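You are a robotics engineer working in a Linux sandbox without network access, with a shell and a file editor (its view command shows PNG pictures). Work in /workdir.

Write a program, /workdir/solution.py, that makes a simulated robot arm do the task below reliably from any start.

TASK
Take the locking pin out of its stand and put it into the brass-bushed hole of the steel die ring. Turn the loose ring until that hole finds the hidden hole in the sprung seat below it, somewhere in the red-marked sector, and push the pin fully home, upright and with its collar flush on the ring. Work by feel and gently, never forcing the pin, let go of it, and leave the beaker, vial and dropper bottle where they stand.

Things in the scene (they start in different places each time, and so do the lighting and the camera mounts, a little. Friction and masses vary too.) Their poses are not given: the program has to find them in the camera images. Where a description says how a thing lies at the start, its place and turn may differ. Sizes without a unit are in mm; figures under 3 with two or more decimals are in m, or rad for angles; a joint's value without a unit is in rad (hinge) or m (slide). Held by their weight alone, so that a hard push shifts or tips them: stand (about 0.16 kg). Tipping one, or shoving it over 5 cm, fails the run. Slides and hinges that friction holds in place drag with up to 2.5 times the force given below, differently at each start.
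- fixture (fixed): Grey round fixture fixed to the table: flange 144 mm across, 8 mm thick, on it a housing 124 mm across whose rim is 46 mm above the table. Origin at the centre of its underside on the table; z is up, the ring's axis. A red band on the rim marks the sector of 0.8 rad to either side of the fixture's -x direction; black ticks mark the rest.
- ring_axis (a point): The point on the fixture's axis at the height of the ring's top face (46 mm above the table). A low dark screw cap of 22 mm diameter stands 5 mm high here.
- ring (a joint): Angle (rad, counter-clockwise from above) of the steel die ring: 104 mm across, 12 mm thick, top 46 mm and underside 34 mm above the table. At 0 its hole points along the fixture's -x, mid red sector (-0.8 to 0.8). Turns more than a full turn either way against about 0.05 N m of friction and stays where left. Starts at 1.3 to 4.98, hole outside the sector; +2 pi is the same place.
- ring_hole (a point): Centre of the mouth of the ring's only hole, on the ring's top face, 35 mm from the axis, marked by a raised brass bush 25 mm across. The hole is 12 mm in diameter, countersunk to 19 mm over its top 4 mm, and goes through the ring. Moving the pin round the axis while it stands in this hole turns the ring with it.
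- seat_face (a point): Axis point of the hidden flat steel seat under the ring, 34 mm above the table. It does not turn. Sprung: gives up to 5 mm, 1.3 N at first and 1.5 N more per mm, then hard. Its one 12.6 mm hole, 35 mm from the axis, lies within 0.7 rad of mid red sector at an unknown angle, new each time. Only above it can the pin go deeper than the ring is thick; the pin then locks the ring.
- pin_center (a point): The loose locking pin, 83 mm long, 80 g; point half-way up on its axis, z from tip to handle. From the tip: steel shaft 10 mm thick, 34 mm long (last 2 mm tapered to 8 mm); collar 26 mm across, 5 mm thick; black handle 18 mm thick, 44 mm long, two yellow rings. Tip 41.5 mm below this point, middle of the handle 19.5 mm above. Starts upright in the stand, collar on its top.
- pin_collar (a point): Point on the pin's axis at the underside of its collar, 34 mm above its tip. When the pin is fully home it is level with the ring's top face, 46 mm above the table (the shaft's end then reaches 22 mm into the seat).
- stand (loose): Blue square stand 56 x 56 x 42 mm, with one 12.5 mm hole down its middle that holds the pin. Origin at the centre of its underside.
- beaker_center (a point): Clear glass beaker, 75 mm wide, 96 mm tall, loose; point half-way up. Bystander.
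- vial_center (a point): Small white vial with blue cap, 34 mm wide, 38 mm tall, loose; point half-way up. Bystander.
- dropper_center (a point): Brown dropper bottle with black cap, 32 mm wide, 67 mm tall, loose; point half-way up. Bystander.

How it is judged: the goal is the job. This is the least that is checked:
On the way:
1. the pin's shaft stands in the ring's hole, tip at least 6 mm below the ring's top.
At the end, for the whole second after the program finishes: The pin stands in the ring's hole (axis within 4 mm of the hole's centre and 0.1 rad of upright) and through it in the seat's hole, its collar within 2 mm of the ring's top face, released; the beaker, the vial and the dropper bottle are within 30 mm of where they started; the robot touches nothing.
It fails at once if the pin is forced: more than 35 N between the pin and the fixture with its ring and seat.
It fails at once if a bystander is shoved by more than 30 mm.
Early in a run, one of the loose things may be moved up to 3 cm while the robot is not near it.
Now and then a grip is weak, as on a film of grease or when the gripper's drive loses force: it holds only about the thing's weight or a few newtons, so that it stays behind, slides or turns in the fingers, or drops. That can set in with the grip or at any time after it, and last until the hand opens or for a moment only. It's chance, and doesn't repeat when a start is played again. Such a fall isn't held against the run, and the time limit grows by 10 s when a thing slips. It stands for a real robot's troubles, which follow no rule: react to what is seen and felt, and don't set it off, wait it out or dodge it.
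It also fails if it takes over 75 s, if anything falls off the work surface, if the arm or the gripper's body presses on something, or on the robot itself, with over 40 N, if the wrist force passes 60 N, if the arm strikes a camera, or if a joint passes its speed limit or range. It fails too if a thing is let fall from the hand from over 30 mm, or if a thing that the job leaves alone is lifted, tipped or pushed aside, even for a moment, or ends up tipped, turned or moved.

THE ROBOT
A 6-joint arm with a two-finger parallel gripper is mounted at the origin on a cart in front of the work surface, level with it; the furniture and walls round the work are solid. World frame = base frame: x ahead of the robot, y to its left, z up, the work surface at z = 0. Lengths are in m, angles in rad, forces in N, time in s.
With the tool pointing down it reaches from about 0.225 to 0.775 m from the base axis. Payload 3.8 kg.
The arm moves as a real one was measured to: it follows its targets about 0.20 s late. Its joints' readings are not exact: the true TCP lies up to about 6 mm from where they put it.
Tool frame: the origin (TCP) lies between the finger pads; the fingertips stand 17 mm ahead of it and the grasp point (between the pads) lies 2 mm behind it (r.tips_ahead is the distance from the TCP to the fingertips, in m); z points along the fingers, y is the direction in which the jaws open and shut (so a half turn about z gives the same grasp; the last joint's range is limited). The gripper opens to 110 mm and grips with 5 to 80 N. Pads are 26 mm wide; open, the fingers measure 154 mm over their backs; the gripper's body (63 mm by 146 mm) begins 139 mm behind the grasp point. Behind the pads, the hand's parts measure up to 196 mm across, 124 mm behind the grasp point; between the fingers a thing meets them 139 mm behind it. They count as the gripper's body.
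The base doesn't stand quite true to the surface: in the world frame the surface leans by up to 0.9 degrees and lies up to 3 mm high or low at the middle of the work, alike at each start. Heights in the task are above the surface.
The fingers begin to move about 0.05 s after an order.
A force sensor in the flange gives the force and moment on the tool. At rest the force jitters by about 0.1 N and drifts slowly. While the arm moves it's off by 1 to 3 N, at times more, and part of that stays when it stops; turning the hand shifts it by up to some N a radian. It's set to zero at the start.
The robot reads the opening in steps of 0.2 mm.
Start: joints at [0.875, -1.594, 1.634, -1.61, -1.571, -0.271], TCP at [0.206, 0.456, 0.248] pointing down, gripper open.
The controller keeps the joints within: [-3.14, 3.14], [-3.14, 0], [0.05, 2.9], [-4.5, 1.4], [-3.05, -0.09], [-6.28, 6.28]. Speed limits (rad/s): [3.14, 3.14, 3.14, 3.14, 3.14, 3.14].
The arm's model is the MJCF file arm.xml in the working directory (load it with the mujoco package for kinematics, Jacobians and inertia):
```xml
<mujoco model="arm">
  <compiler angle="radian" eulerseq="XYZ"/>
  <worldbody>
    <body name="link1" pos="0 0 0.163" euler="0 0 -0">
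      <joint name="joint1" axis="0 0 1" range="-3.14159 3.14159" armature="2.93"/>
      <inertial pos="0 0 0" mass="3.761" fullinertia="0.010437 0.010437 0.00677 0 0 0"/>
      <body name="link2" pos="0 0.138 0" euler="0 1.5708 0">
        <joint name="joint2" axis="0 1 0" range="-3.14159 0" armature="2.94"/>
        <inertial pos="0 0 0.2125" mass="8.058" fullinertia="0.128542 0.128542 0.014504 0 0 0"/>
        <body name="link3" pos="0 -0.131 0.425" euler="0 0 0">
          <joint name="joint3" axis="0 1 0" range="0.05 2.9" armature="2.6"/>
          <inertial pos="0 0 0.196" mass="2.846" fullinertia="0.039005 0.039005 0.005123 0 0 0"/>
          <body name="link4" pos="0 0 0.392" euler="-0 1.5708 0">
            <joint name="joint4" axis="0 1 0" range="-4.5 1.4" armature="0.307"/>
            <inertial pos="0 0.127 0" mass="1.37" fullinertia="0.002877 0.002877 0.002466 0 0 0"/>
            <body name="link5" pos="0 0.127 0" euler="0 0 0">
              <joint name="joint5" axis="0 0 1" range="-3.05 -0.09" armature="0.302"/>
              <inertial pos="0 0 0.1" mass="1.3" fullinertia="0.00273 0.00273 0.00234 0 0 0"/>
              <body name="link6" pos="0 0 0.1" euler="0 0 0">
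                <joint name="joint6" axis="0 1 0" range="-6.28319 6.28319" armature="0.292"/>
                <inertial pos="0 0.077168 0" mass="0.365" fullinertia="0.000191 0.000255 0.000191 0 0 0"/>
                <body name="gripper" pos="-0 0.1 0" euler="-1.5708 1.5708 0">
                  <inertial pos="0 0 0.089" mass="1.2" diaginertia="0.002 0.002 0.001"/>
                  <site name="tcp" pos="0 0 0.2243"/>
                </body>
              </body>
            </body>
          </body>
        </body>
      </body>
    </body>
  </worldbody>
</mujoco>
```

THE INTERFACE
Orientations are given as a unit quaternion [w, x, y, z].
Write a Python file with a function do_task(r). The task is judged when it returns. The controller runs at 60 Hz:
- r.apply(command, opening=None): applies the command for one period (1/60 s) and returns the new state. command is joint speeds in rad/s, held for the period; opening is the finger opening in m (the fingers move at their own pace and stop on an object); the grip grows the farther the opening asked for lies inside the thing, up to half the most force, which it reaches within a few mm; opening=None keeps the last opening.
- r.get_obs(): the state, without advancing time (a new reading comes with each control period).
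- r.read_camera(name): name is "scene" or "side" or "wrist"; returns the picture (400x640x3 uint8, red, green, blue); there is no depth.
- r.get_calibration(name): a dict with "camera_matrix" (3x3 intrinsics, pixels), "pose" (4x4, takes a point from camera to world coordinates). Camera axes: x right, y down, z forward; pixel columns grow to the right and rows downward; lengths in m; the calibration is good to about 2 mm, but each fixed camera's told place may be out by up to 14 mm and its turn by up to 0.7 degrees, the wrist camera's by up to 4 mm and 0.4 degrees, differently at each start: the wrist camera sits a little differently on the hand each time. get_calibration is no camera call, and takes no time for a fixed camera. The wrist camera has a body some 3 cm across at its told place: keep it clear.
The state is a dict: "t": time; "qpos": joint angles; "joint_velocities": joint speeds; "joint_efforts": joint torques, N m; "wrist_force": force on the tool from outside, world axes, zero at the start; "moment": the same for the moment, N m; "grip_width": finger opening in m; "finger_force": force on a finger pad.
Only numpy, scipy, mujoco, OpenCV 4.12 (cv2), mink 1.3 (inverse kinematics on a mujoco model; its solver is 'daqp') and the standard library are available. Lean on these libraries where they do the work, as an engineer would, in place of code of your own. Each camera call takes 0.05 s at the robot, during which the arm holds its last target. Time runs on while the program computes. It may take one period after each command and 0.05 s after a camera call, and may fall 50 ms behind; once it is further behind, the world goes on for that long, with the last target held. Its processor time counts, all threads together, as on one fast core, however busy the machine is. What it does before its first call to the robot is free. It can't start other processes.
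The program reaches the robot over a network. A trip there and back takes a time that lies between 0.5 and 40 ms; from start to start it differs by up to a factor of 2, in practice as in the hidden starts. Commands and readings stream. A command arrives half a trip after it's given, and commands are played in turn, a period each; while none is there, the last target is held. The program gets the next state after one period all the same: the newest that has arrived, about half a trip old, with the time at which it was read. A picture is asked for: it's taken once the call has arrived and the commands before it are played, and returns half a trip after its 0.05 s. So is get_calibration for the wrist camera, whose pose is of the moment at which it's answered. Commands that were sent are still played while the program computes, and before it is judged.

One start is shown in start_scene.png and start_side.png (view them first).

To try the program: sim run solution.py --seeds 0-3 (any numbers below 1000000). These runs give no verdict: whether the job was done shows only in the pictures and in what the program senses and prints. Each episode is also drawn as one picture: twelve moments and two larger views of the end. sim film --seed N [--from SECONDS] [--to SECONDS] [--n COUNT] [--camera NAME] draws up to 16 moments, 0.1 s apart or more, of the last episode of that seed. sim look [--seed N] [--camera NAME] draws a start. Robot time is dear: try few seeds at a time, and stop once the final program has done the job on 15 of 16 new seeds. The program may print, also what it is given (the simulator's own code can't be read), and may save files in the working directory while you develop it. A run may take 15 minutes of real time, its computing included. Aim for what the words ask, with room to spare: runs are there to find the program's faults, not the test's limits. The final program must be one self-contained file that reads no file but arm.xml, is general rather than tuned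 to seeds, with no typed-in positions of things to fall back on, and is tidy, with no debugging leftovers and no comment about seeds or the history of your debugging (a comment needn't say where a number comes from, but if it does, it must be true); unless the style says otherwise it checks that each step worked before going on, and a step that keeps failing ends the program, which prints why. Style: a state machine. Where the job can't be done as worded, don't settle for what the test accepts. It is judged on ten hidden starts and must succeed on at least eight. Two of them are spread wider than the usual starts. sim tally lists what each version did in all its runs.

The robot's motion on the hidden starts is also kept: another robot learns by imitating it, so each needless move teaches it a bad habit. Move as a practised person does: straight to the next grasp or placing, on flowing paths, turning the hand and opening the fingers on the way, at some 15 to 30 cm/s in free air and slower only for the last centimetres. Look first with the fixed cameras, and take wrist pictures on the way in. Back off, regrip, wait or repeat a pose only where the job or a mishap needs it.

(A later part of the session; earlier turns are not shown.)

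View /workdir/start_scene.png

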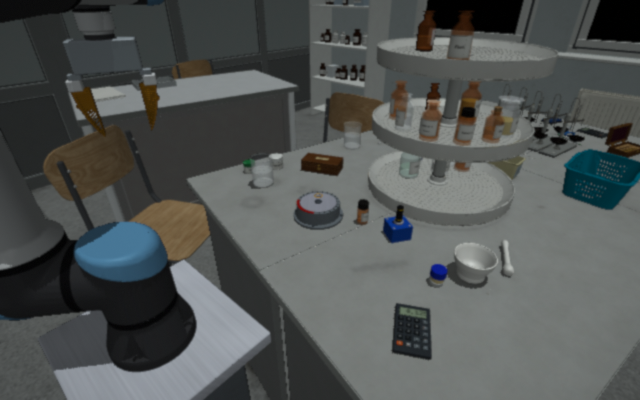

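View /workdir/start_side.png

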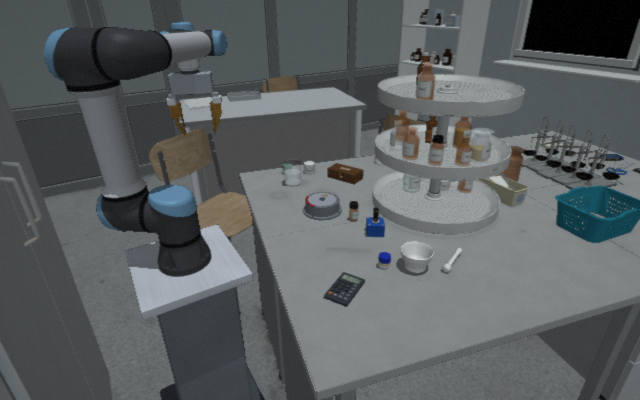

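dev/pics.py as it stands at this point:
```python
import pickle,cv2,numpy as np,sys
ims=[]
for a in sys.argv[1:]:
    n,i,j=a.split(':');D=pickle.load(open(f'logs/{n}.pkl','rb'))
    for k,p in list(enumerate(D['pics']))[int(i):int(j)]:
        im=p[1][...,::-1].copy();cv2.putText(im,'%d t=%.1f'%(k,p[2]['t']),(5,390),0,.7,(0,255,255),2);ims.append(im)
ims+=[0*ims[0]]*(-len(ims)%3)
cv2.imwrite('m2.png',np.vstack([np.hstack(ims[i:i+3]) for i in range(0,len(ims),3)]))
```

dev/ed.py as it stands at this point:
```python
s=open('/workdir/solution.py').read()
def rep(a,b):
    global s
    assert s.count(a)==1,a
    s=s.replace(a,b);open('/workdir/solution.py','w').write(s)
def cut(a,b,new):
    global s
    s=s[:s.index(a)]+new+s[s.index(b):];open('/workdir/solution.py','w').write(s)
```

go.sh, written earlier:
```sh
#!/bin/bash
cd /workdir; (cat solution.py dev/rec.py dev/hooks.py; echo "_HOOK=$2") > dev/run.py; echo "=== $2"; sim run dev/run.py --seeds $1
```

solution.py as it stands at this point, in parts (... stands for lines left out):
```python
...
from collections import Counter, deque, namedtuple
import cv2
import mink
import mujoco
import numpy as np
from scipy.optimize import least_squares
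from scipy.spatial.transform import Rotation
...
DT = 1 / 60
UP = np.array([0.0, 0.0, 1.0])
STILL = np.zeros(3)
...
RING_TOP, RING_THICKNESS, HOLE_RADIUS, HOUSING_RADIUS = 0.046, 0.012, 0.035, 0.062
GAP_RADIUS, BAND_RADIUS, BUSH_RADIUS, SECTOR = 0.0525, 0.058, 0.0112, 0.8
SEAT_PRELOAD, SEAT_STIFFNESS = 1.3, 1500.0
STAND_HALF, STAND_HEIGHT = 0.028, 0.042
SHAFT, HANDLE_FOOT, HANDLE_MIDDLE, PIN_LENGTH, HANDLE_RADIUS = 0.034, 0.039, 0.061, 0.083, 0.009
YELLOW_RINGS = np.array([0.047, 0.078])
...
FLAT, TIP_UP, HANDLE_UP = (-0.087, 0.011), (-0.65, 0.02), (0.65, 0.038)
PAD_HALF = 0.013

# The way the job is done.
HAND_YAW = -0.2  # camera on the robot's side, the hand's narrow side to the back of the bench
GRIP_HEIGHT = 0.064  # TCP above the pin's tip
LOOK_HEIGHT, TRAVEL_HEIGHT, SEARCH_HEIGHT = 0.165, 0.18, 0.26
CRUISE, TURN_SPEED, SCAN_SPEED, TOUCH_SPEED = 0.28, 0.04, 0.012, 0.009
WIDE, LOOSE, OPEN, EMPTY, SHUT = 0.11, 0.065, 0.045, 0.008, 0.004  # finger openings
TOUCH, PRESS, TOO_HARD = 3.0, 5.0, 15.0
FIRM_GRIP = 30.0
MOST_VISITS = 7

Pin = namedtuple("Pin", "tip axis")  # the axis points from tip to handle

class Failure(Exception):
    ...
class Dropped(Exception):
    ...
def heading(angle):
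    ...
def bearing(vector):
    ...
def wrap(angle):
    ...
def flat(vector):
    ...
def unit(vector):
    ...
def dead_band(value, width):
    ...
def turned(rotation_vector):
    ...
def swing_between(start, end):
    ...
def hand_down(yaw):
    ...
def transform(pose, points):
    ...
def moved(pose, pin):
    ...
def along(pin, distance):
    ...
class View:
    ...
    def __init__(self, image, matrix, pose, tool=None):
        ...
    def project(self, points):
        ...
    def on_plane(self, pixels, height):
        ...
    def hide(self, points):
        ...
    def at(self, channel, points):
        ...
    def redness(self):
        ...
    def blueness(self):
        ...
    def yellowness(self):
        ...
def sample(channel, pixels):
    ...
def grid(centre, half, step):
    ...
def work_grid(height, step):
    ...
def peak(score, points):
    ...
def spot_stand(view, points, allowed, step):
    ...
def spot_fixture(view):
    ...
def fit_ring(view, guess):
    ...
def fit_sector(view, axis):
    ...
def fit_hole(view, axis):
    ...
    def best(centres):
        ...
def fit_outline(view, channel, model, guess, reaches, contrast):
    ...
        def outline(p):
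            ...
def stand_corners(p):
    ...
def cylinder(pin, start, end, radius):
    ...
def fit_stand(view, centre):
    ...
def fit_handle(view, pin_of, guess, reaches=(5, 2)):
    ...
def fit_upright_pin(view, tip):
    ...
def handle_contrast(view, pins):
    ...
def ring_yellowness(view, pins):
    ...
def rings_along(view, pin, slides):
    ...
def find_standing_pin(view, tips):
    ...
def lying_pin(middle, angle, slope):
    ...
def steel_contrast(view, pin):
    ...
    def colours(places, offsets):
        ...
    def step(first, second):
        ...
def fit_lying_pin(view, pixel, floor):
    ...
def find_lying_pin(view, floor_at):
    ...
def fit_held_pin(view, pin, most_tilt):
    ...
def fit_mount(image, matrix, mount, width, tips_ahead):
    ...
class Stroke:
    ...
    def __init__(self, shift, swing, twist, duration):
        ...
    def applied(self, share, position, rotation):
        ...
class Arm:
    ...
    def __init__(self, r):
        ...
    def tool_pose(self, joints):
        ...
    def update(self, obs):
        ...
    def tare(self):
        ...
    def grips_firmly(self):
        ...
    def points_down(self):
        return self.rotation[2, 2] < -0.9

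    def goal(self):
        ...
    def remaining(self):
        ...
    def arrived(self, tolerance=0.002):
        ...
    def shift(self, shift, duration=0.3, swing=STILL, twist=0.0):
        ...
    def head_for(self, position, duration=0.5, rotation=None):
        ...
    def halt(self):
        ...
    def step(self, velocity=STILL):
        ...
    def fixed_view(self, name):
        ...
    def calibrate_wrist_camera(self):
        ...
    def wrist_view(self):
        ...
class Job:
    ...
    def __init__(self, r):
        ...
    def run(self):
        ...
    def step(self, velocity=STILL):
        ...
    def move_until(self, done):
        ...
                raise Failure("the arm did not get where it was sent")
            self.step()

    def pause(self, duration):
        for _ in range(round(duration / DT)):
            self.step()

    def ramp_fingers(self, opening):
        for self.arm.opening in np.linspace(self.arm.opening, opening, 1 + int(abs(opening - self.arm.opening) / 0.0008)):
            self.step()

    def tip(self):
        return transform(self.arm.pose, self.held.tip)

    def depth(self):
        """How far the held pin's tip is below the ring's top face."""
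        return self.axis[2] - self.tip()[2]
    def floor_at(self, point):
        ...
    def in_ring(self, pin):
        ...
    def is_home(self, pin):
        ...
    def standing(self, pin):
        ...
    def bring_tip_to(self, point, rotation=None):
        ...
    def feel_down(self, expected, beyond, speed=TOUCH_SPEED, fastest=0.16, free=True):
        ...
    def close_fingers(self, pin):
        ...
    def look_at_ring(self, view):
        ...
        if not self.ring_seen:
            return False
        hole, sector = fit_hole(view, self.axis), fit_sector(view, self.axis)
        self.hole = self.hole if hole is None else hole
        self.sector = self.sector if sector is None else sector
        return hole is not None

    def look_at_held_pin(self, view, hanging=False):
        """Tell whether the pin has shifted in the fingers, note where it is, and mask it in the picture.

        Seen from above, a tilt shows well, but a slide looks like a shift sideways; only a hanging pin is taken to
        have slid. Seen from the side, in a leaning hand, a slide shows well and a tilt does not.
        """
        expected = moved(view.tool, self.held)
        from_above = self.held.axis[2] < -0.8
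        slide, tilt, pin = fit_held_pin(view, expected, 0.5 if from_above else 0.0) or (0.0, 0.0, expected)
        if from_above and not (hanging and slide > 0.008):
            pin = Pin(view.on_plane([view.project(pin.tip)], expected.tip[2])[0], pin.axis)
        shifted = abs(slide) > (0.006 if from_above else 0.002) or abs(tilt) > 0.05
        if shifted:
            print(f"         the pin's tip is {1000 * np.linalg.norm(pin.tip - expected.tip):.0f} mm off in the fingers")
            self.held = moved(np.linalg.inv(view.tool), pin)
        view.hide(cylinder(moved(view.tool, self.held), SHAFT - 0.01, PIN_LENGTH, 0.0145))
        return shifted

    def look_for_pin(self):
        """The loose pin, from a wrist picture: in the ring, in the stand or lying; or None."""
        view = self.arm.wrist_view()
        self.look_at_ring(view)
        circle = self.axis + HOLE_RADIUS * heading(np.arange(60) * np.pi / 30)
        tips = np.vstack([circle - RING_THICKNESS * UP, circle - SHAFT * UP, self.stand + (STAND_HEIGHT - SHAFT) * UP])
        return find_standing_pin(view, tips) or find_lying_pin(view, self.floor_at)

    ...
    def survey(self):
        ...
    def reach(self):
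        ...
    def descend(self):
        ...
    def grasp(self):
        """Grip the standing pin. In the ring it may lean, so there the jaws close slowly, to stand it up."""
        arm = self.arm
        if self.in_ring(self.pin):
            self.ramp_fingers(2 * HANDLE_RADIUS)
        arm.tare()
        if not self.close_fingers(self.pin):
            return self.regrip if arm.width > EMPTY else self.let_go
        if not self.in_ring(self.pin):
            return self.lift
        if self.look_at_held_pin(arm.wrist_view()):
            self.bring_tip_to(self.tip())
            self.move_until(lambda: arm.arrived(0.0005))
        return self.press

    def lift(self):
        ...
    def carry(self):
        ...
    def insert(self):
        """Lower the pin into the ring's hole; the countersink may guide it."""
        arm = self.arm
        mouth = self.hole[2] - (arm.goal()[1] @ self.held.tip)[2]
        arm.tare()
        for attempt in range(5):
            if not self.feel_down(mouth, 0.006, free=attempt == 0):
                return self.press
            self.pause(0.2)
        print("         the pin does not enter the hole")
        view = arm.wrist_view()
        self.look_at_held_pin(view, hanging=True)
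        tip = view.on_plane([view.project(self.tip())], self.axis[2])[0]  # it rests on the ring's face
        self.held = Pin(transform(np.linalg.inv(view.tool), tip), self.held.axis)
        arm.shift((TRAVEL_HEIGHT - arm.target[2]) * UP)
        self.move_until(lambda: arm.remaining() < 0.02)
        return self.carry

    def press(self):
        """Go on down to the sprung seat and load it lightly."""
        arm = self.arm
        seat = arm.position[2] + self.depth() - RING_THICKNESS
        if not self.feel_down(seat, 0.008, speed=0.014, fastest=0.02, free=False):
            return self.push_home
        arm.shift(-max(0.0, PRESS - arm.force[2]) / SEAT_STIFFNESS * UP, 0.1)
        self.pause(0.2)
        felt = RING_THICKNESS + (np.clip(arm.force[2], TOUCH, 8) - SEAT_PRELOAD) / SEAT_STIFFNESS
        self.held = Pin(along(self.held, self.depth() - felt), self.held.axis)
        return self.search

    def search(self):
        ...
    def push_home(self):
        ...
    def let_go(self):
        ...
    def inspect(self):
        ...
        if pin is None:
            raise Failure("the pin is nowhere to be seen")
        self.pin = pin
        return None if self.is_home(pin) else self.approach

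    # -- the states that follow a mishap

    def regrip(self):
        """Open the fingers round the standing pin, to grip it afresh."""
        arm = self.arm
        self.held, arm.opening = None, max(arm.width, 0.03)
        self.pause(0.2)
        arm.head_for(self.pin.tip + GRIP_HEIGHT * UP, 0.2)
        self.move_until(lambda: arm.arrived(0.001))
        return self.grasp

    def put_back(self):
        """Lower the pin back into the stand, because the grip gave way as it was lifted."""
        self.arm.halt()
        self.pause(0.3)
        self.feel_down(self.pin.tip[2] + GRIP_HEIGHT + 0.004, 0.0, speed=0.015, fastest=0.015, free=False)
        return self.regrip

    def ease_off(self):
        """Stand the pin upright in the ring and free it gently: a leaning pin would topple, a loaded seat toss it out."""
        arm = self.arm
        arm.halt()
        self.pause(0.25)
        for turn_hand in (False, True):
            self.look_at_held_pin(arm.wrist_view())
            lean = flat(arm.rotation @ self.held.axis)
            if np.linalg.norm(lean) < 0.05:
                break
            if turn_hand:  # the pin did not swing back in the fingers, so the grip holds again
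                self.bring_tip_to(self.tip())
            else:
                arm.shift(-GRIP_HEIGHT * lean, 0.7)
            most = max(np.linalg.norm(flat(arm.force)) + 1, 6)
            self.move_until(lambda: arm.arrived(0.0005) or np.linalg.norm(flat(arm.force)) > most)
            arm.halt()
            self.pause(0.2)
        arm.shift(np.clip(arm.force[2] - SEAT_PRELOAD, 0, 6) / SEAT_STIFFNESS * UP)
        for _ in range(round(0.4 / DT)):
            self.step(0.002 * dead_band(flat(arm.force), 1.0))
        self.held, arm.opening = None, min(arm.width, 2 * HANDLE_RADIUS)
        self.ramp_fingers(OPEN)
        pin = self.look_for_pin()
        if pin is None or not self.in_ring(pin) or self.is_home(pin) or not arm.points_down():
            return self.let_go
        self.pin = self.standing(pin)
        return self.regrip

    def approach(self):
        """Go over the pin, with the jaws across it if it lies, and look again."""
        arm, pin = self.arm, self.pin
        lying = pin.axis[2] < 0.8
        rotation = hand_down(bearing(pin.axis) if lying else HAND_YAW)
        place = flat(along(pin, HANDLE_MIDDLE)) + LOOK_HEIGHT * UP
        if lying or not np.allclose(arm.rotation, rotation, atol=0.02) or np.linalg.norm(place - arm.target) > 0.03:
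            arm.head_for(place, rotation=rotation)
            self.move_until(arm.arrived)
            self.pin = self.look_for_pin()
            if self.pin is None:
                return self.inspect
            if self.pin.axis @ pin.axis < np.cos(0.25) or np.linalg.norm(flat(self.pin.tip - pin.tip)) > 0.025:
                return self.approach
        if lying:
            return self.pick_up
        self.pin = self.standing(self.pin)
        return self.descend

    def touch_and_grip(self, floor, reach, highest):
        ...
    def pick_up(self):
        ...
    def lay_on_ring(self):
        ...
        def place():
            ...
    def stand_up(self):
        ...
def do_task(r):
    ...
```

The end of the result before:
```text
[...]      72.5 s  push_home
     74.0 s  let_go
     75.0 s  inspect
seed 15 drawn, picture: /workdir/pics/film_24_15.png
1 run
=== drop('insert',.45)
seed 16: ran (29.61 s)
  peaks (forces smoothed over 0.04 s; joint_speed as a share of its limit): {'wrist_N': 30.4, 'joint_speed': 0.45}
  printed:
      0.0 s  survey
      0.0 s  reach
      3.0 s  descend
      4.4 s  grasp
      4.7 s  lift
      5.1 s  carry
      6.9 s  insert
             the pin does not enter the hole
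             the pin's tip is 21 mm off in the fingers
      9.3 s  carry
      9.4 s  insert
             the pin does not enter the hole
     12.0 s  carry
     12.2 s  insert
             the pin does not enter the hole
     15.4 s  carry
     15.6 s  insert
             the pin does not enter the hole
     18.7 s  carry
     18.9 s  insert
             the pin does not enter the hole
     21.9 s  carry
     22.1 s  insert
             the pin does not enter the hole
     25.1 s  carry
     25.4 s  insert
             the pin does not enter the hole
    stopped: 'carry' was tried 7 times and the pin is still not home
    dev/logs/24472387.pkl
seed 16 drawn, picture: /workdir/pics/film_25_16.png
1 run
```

```bash
cd /workdir/dev; python pl.py 24039399:9:21 24472387:6:18 23890214:23:30; python pics.py 24039399:6:15 24472387:5:11
```

View /workdir/dev/m2.png

View /workdir/dev/m.png

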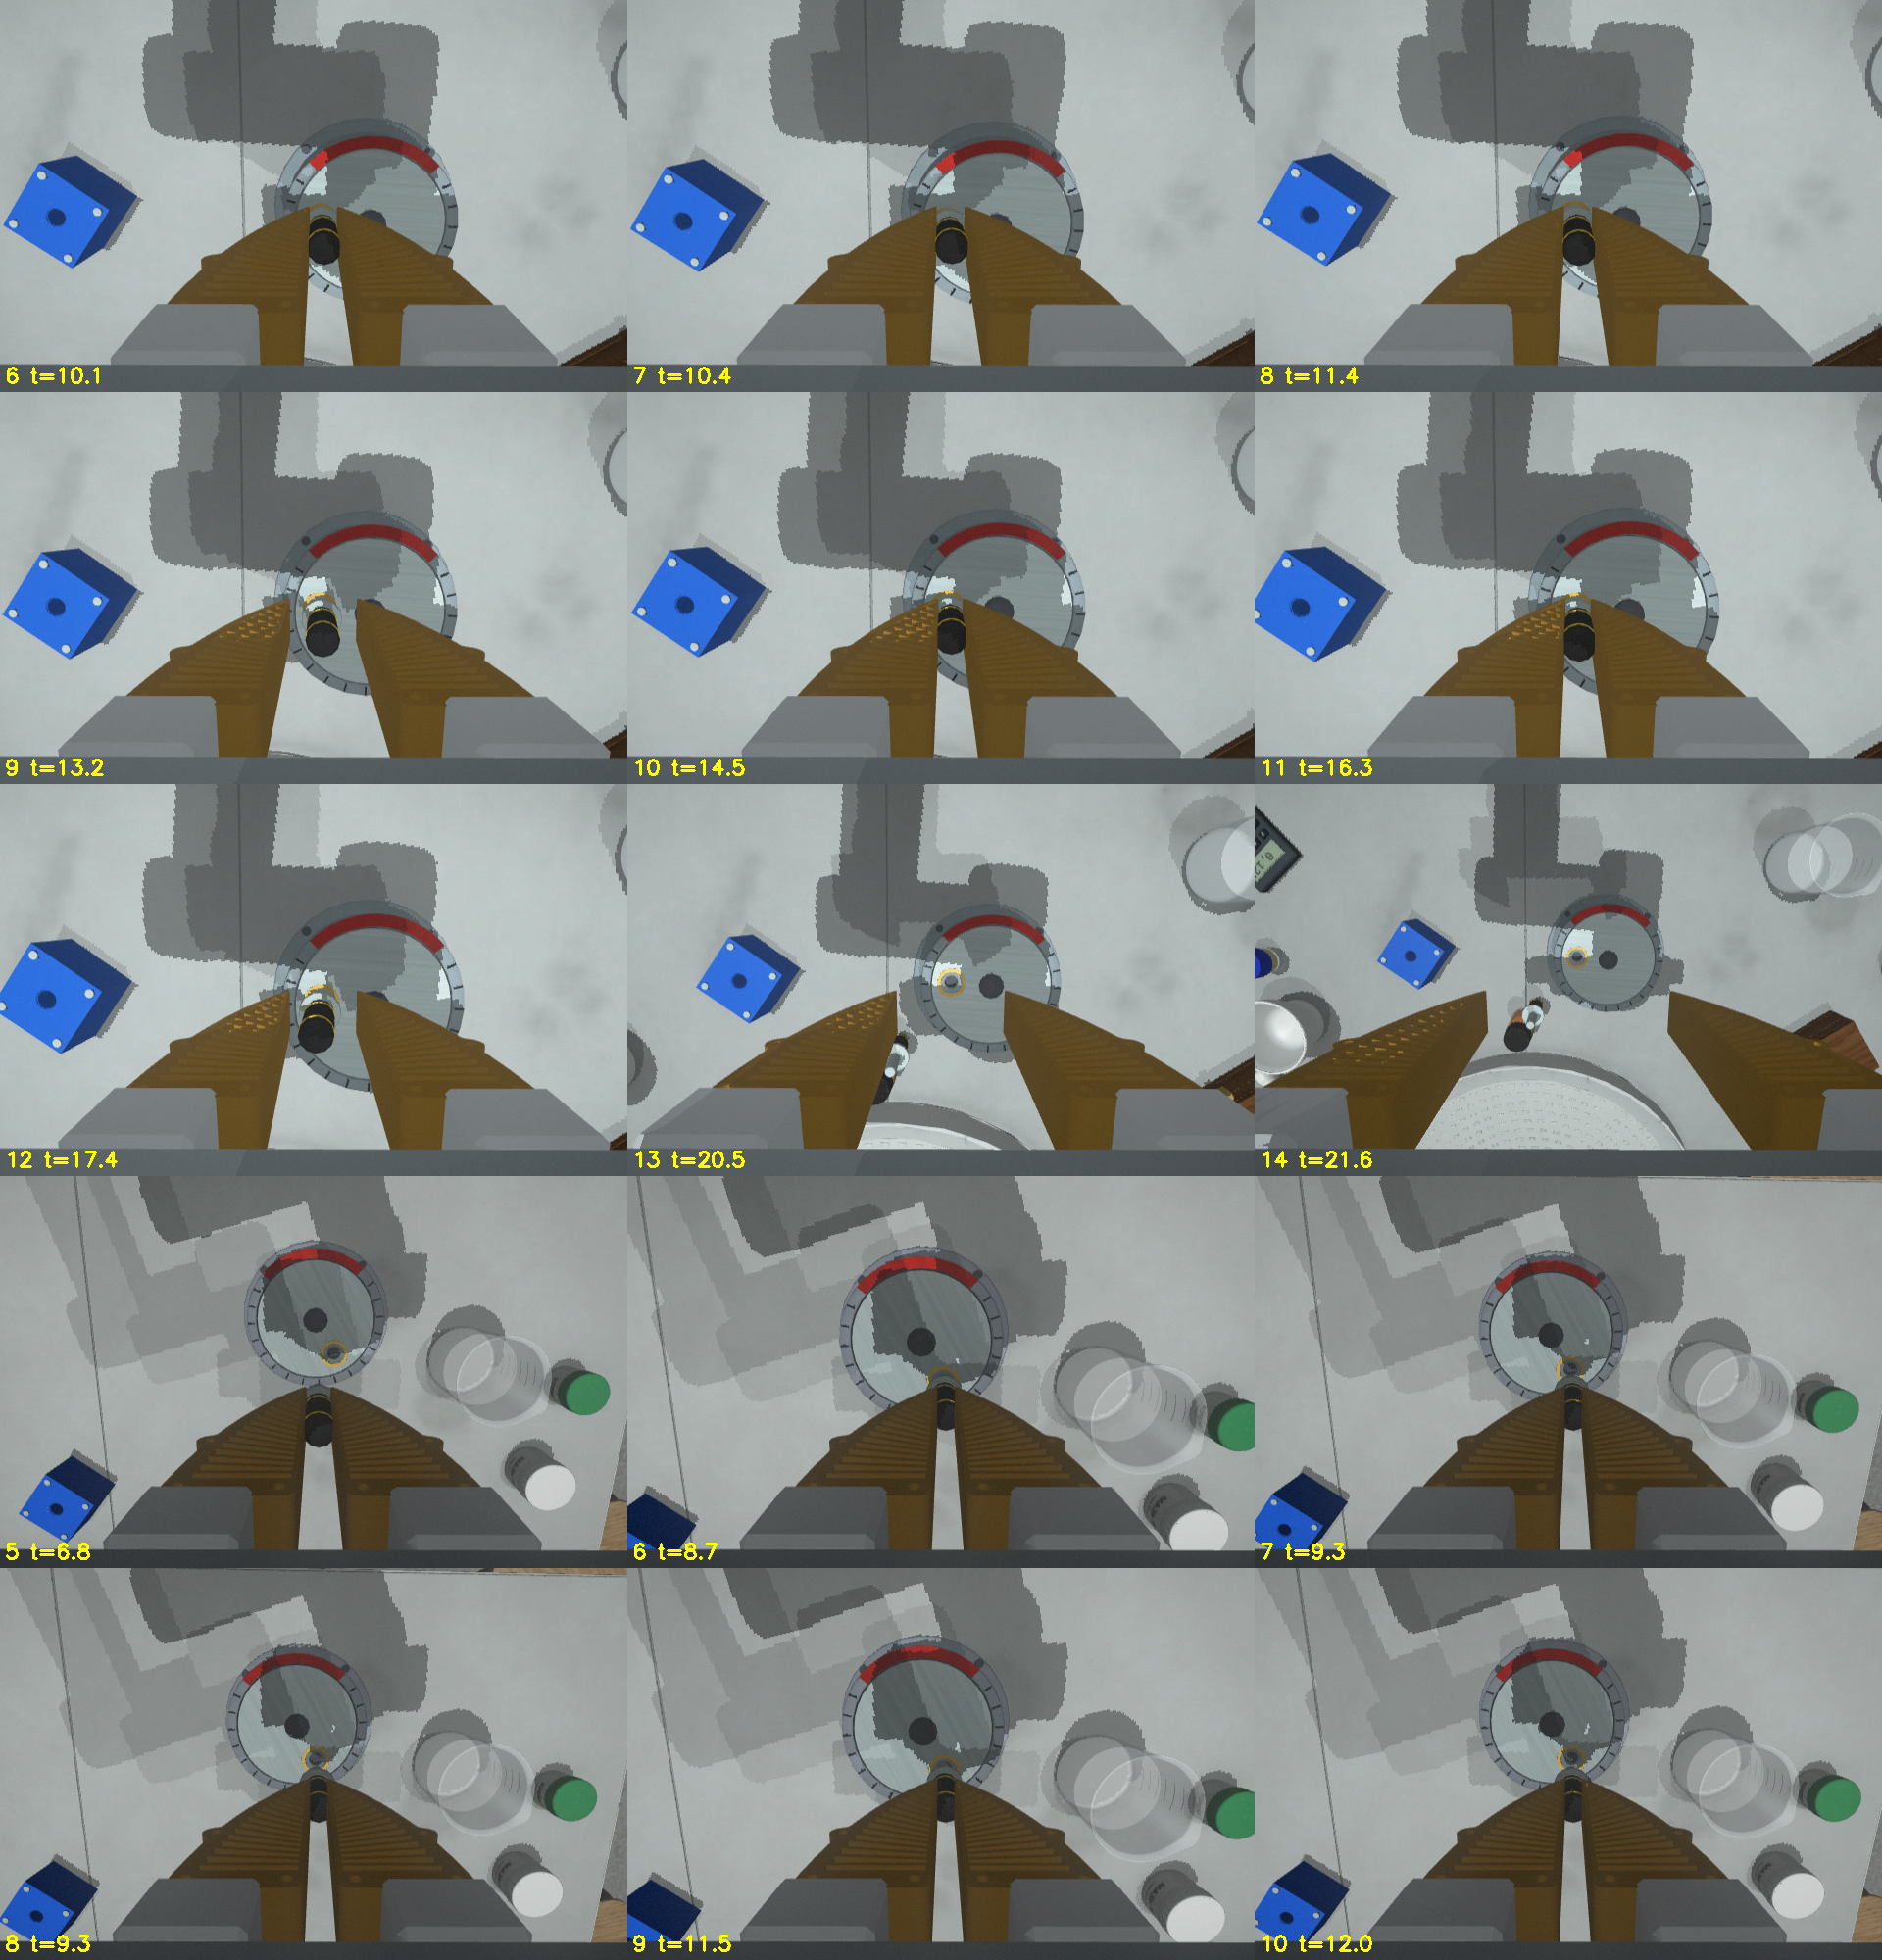

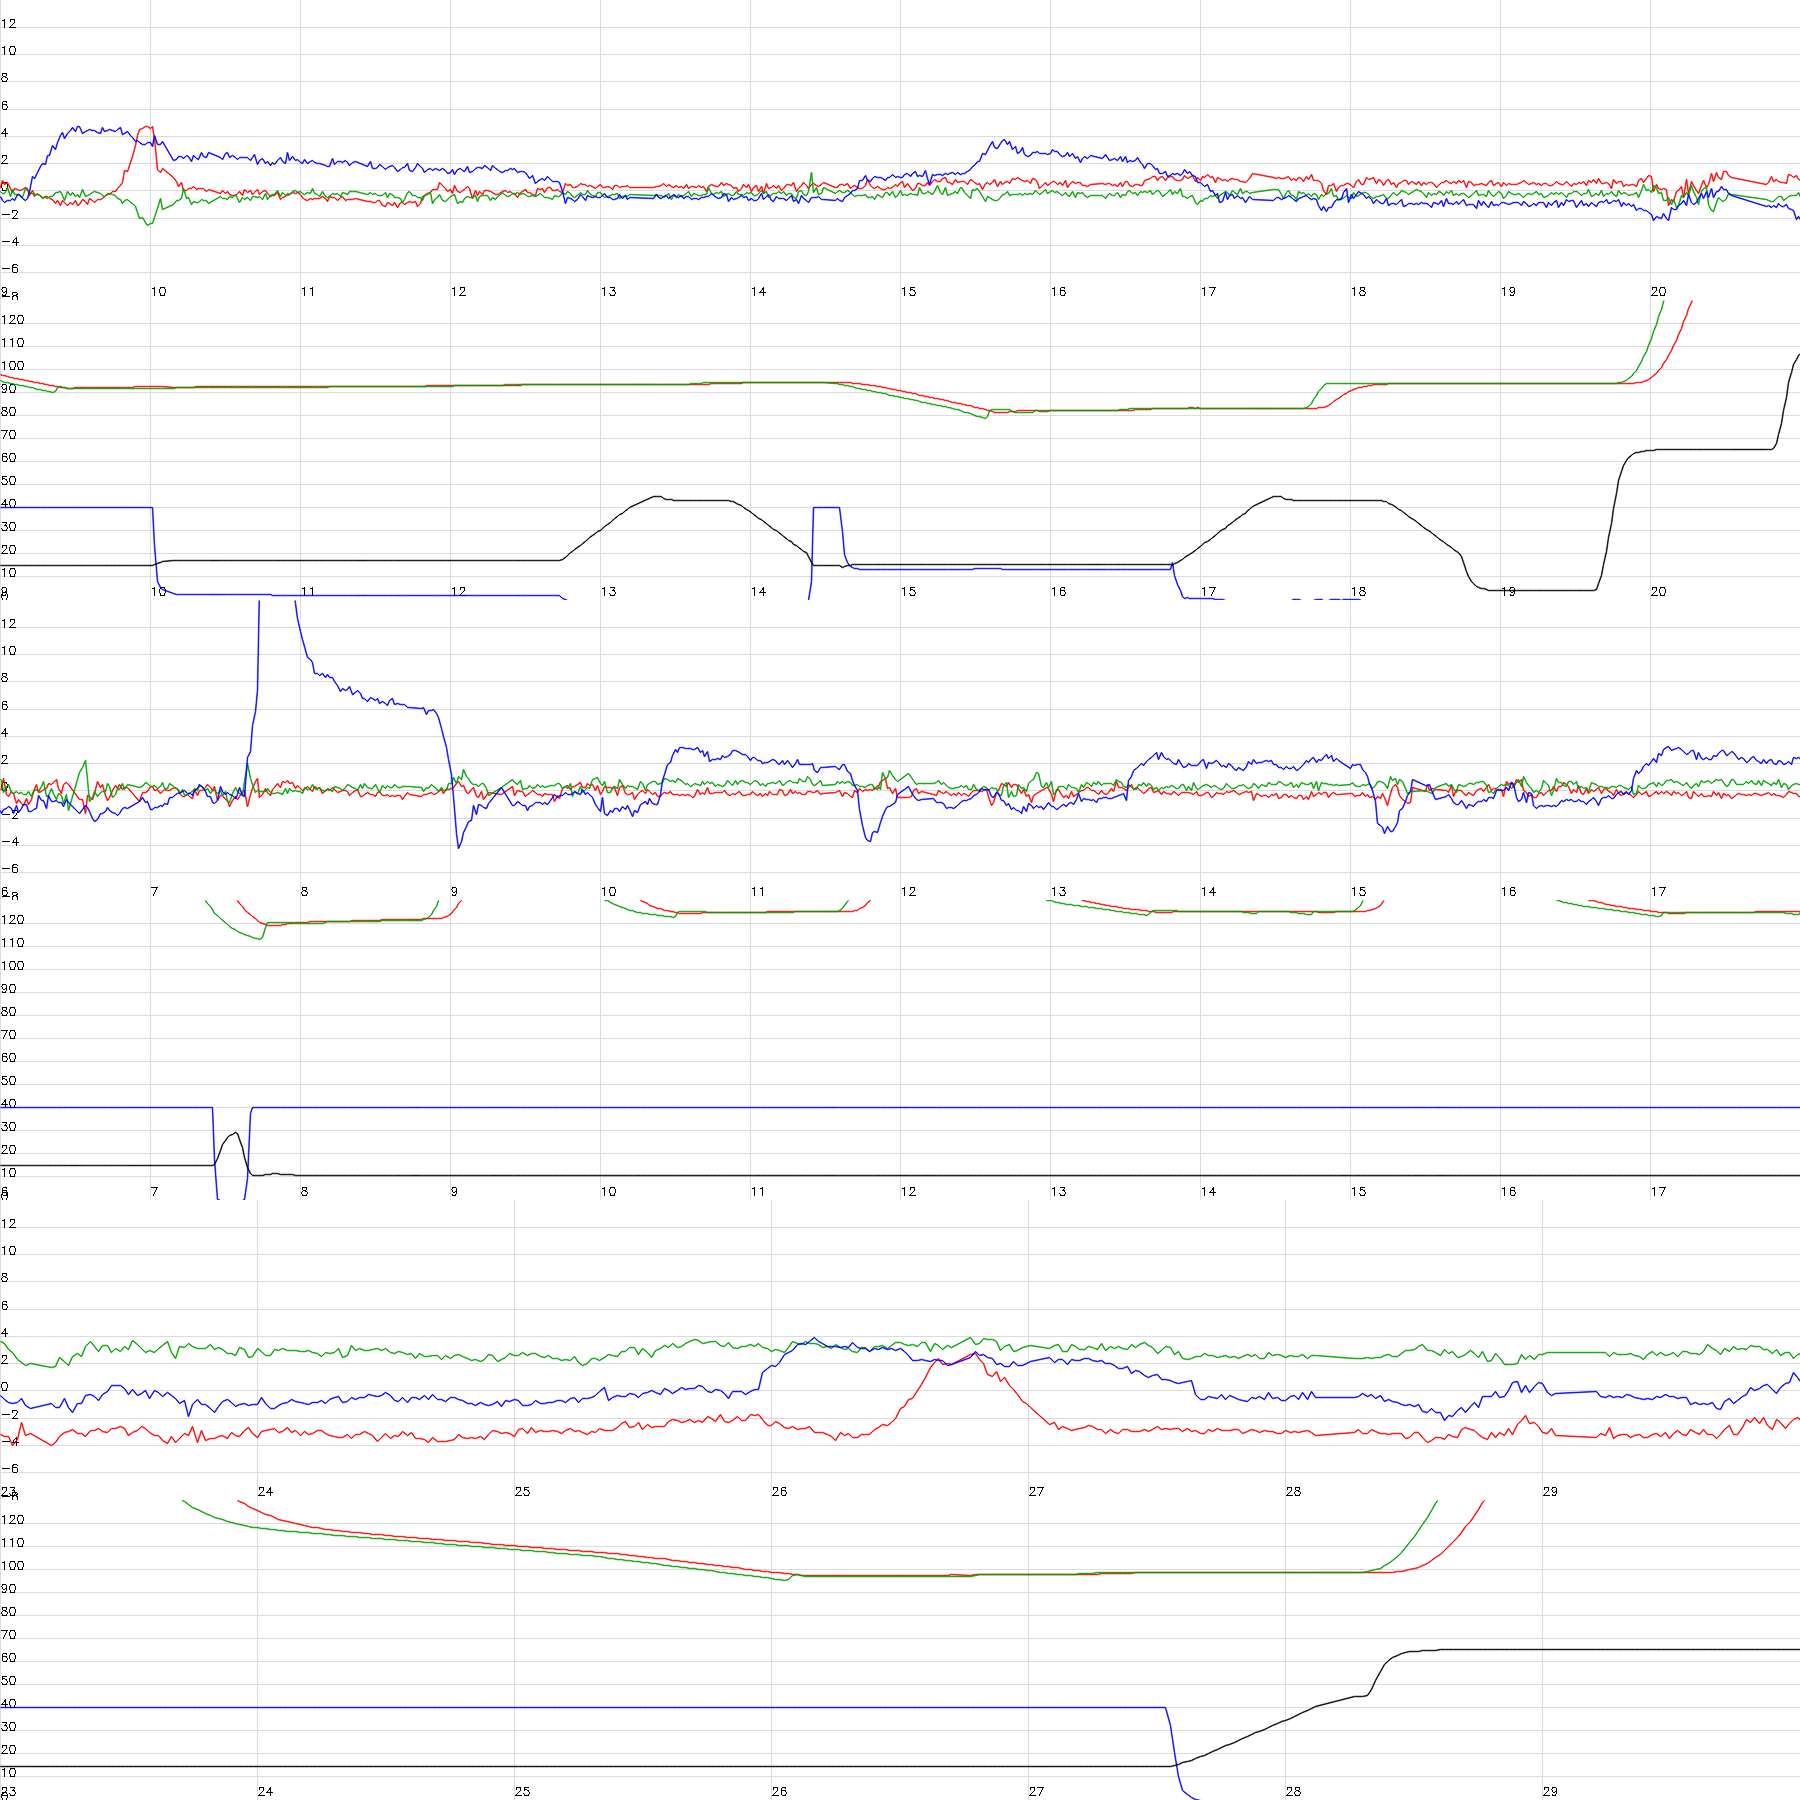

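```bash
cd /workdir/dev; python - <<'E'
from ed import *
cut('    def look_at_held_pin','    def look_for_pin','''    def look_at_held_pin(self, view, hanging=False):
        """Tell whether the pin has shifted in the fingers, note where it is, and mask it in the picture.

        Seen from above, a tilt shows well, but a shift sideways looks like a slide, so only a long slide is believed.
        Seen from the side, in a leaning hand, a slide shows well and a tilt does not.
        """
        expected = moved(view.tool, self.held)
        from_above = self.arm.points_down()
        slide, tilt, pin = fit_held_pin(view, expected, 0.5 if from_above else 0.0) or (0.0, 0.0, expected)
        if from_above and slide < (0.008 if hanging else 0.016):
            pin = Pin(view.on_plane([view.project(pin.tip)], expected.tip[2])[0], pin.axis)
        tolerance = (0.006 if from_above else 0.002) + (0.0 if hanging else 0.005)
        shifted = abs(slide) > tolerance or abs(tilt) > 0.045
        if shifted:
            print(f"         the pin's tip is {1000 * np.linalg.norm(pin.tip - expected.tip):.0f} mm off in the fingers")
            self.held = moved(np.linalg.inv(view.tool), pin)
        view.hide(cylinder(moved(view.tool, self.held), SHAFT - 0.01, PIN_LENGTH, 0.0145))
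        return shifted

''')
rep("return self.rotation[2, 2] < -0.9","return self.rotation[2, 2] < -0.85")
rep('''            return self.regrip if arm.width > EMPTY else self.let_go
''','''            arm.opening = AJAR + 0.006
            return self.regrip if arm.width > EMPTY else self.let_go
''')
rep("WIDE, LOOSE, OPEN, EMPTY, SHUT = 0.11, 0.065, 0.045, 0.008, 0.004","WIDE, LOOSE, OPEN, AJAR, EMPTY, SHUT = 0.11, 0.065, 0.045, 0.022, 0.008, 0.004")
cut('    def regrip','    def approach','''    def regrip(self):
        """Let the fingers part, and set them at the right height on the standing pin, to grip it afresh."""
        arm = self.arm
        self.held = None
        self.pause(0.2)
        if arm.points_down():
            arm.head_for(self.pin.tip + GRIP_HEIGHT * UP, 0.1)
        self.move_until(arm.arrived)
        return self.grasp

    def put_back(self):
        """Lower the pin back into the stand, because the grip gave way as it was lifted."""
        self.arm.halt()
        self.pause(0.3)
        self.feel_down(self.pin.tip[2] + GRIP_HEIGHT + 0.004, 0.0, speed=0.015, fastest=0.015, free=False)
        self.arm.opening = AJAR
        return self.regrip

    def ease_off(self):
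        """Stand the pin upright on the seat and unload it: a leaning pin would topple, a loaded seat toss it out."""
        arm = self.arm
        arm.halt()
        self.pause(0.25)
        for turn_hand in (False, True):
            self.look_at_held_pin(arm.wrist_view())
            lean = flat(arm.rotation @ self.held.axis)
            if np.linalg.norm(lean) < 0.045:
                break
            if turn_hand:  # the pin did not swing back in the fingers, so the grip holds again
                self.bring_tip_to(self.tip())
            else:
                arm.shift(-GRIP_HEIGHT * lean, 0.7)
            most = max(np.linalg.norm(flat(arm.force)) + 1, 6)
            self.move_until(lambda: arm.arrived(0.0005) or np.linalg.norm(flat(arm.force)) > most)
            arm.halt()
            self.pause(0.2)
        if self.depth() > SHAFT - 0.006:
            return self.let_go
        arm.shift(np.clip(arm.force[2] - SEAT_PRELOAD / 2, 0, 7) / SEAT_STIFFNESS * UP)
        for _ in range(round(0.45 / DT)):
            self.step(0.002 * dead_band(flat(arm.force), 1.0))
        place = arm.position if arm.points_down() else self.tip()
        self.pin = Pin(flat(place) + (self.axis[2] - RING_THICKNESS) * UP, UP)
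        arm.opening = AJAR  # so close to the handle that the fingers still guide it
        return self.regrip

''')
rep('''        print("         the pin does not enter the hole")
''','''        before = arm.force[2]
        arm.shift(-0.0007 * UP)
        self.pause(0.6)
        if arm.force[2] < before + 2.5:  # as soft as the seat: the pin is in, but has slid down in the fingers
            return self.ease_off
        print("         the pin does not enter the hole")
''')
rep('''        if not self.feel_down(seat, 0.008, speed=0.014, fastest=0.02, free=False):
            return self.push_home
        arm.shift(-max(0.0, PRESS - arm.force[2]) / SEAT_STIFFNESS * UP, 0.1)
        self.pause(0.2)
''','''        for beyond in (0.002, 0.008):
            touched = self.feel_down(seat, beyond, speed=0.014, fastest=0.02, free=False)
            if not arm.grips_firmly():
                return self.ease_off
            if touched:
                break
        else:
            return self.push_home
        for _ in range(2):
            arm.shift(-max(0.0, PRESS - arm.force[2]) / SEAT_STIFFNESS * UP, 0.1)
            self.pause(0.25)
            if arm.force[2] > PRESS - 1:
                break
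''')
rep('''    def ramp_fingers(self, opening):
        for self.arm.opening in np.linspace(self.arm.opening, opening, 1 + int(abs(opening - self.arm.opening) / 0.0008)):
            self.step()

''','')
rep('''        if self.in_ring(self.pin):
            self.ramp_fingers(2 * HANDLE_RADIUS)
''','''        while self.in_ring(self.pin) and arm.opening > AJAR + 0.006:
            arm.opening -= 0.07 * DT
            self.step()
''')
E
./go.sh 13 "grease('search',.4,.0171)"; ./go.sh 15 "weak('carry',.5,.0177)"; ./go.sh 16 "drop('insert',.45)"; ./go.sh 17 "grease('insert',.5,.0176)"
```

```text
=== grease('search',.4,.0171)
seed 13: ran (19.0 s, 0.1 s of it while the program computed)
  peaks (forces smoothed over 0.04 s; joint_speed as a share of its limit): {'wrist_N': 7.09, 'joint_speed': 0.47}
  printed:
      0.0 s  survey
      0.0 s  reach
      3.2 s  descend
      4.5 s  grasp
      4.8 s  lift
      5.2 s  carry
      6.6 s  insert
      8.7 s  press
      9.6 s  search
             the pin's tip is 7 mm off in the fingers
     10.2 s  ease_off
             the pin's tip is 3 mm off in the fingers
             the pin's tip is 8 mm off in the fingers
     12.1 s  regrip
     12.4 s  grasp
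     12.6 s  press
     13.2 s  search
     14.9 s  push_home
     16.6 s  let_go
     17.5 s  inspect
     17.6 s  done: the pin is home
    dev/logs/24703329.pkl
seed 13 drawn, picture: /workdir/pics/film_26_13.png
1 run
=== weak('carry',.5,.0177)
seed 15: ran (20.84 s, 0.19 s of it while the program computed)
  peaks (forces smoothed over 0.04 s; joint_speed as a share of its limit): {'wrist_N': 7.49, 'joint_speed': 0.49}
  printed:
      0.0 s  survey
      0.0 s  reach
      3.3 s  descend
      4.7 s  grasp
      5.0 s  lift
      5.4 s  carry
      7.1 s  insert
      9.2 s  press
      9.8 s  ease_off
     10.6 s  regrip
     10.9 s  grasp
     11.1 s  press
     11.5 s  ease_off
     12.3 s  regrip
     12.6 s  grasp
     12.9 s  press
     13.6 s  search
     16.9 s  push_home
     18.4 s  let_go
     19.4 s  inspect
     19.4 s  done: the pin is home
    dev/logs/24784295.pkl
seed 15 drawn, picture: /workdir/pics/film_27_15.png
1 run
=== drop('insert',.45)
seed 16: ran (18.25 s, 0.17 s of it while the program computed)
  peaks (forces smoothed over 0.04 s; joint_speed as a share of its limit): {'wrist_N': 29.48, 'joint_speed': 0.45}
  printed:
      0.0 s  survey
      0.0 s  reach
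      3.1 s  descend
      4.5 s  grasp
      4.7 s  lift
      5.2 s  carry
      7.0 s  insert
      9.4 s  ease_off
             the pin's tip is 22 mm off in the fingers
     10.2 s  regrip
     10.8 s  grasp
     11.1 s  press
     11.6 s  search
     14.2 s  push_home
     15.8 s  let_go
     16.8 s  inspect
     16.8 s  done: the pin is home
    dev/logs/24874885.pkl
seed 16 drawn, picture: /workdir/pics/film_28_16.png
1 run
=== grease('insert',.5,.0176)
seed 17: ran (20.17 s, 0.15 s of it while the program computed)
  peaks (forces smoothed over 0.04 s; joint_speed as a share of its limit): {'wrist_N': 8.45, 'joint_speed': 0.52}
  printed:
      0.0 s  survey
      0.0 s  reach
      2.7 s  descend
      4.1 s  grasp
      4.3 s  lift
      4.8 s  carry
      5.7 s  insert
      7.8 s  press
      8.9 s  push_home
      9.6 s  ease_off
             the pin's tip is 3 mm off in the fingers
     10.3 s  regrip
     10.9 s  grasp
     11.1 s  press
     11.8 s  search
     16.2 s  push_home
     17.8 s  let_go
     18.7 s  inspect
     18.8 s  done: the pin is home
    dev/logs/24950805.pkl
seed 17 drawn, picture: /workdir/pics/film_29_17.png
1 run
```

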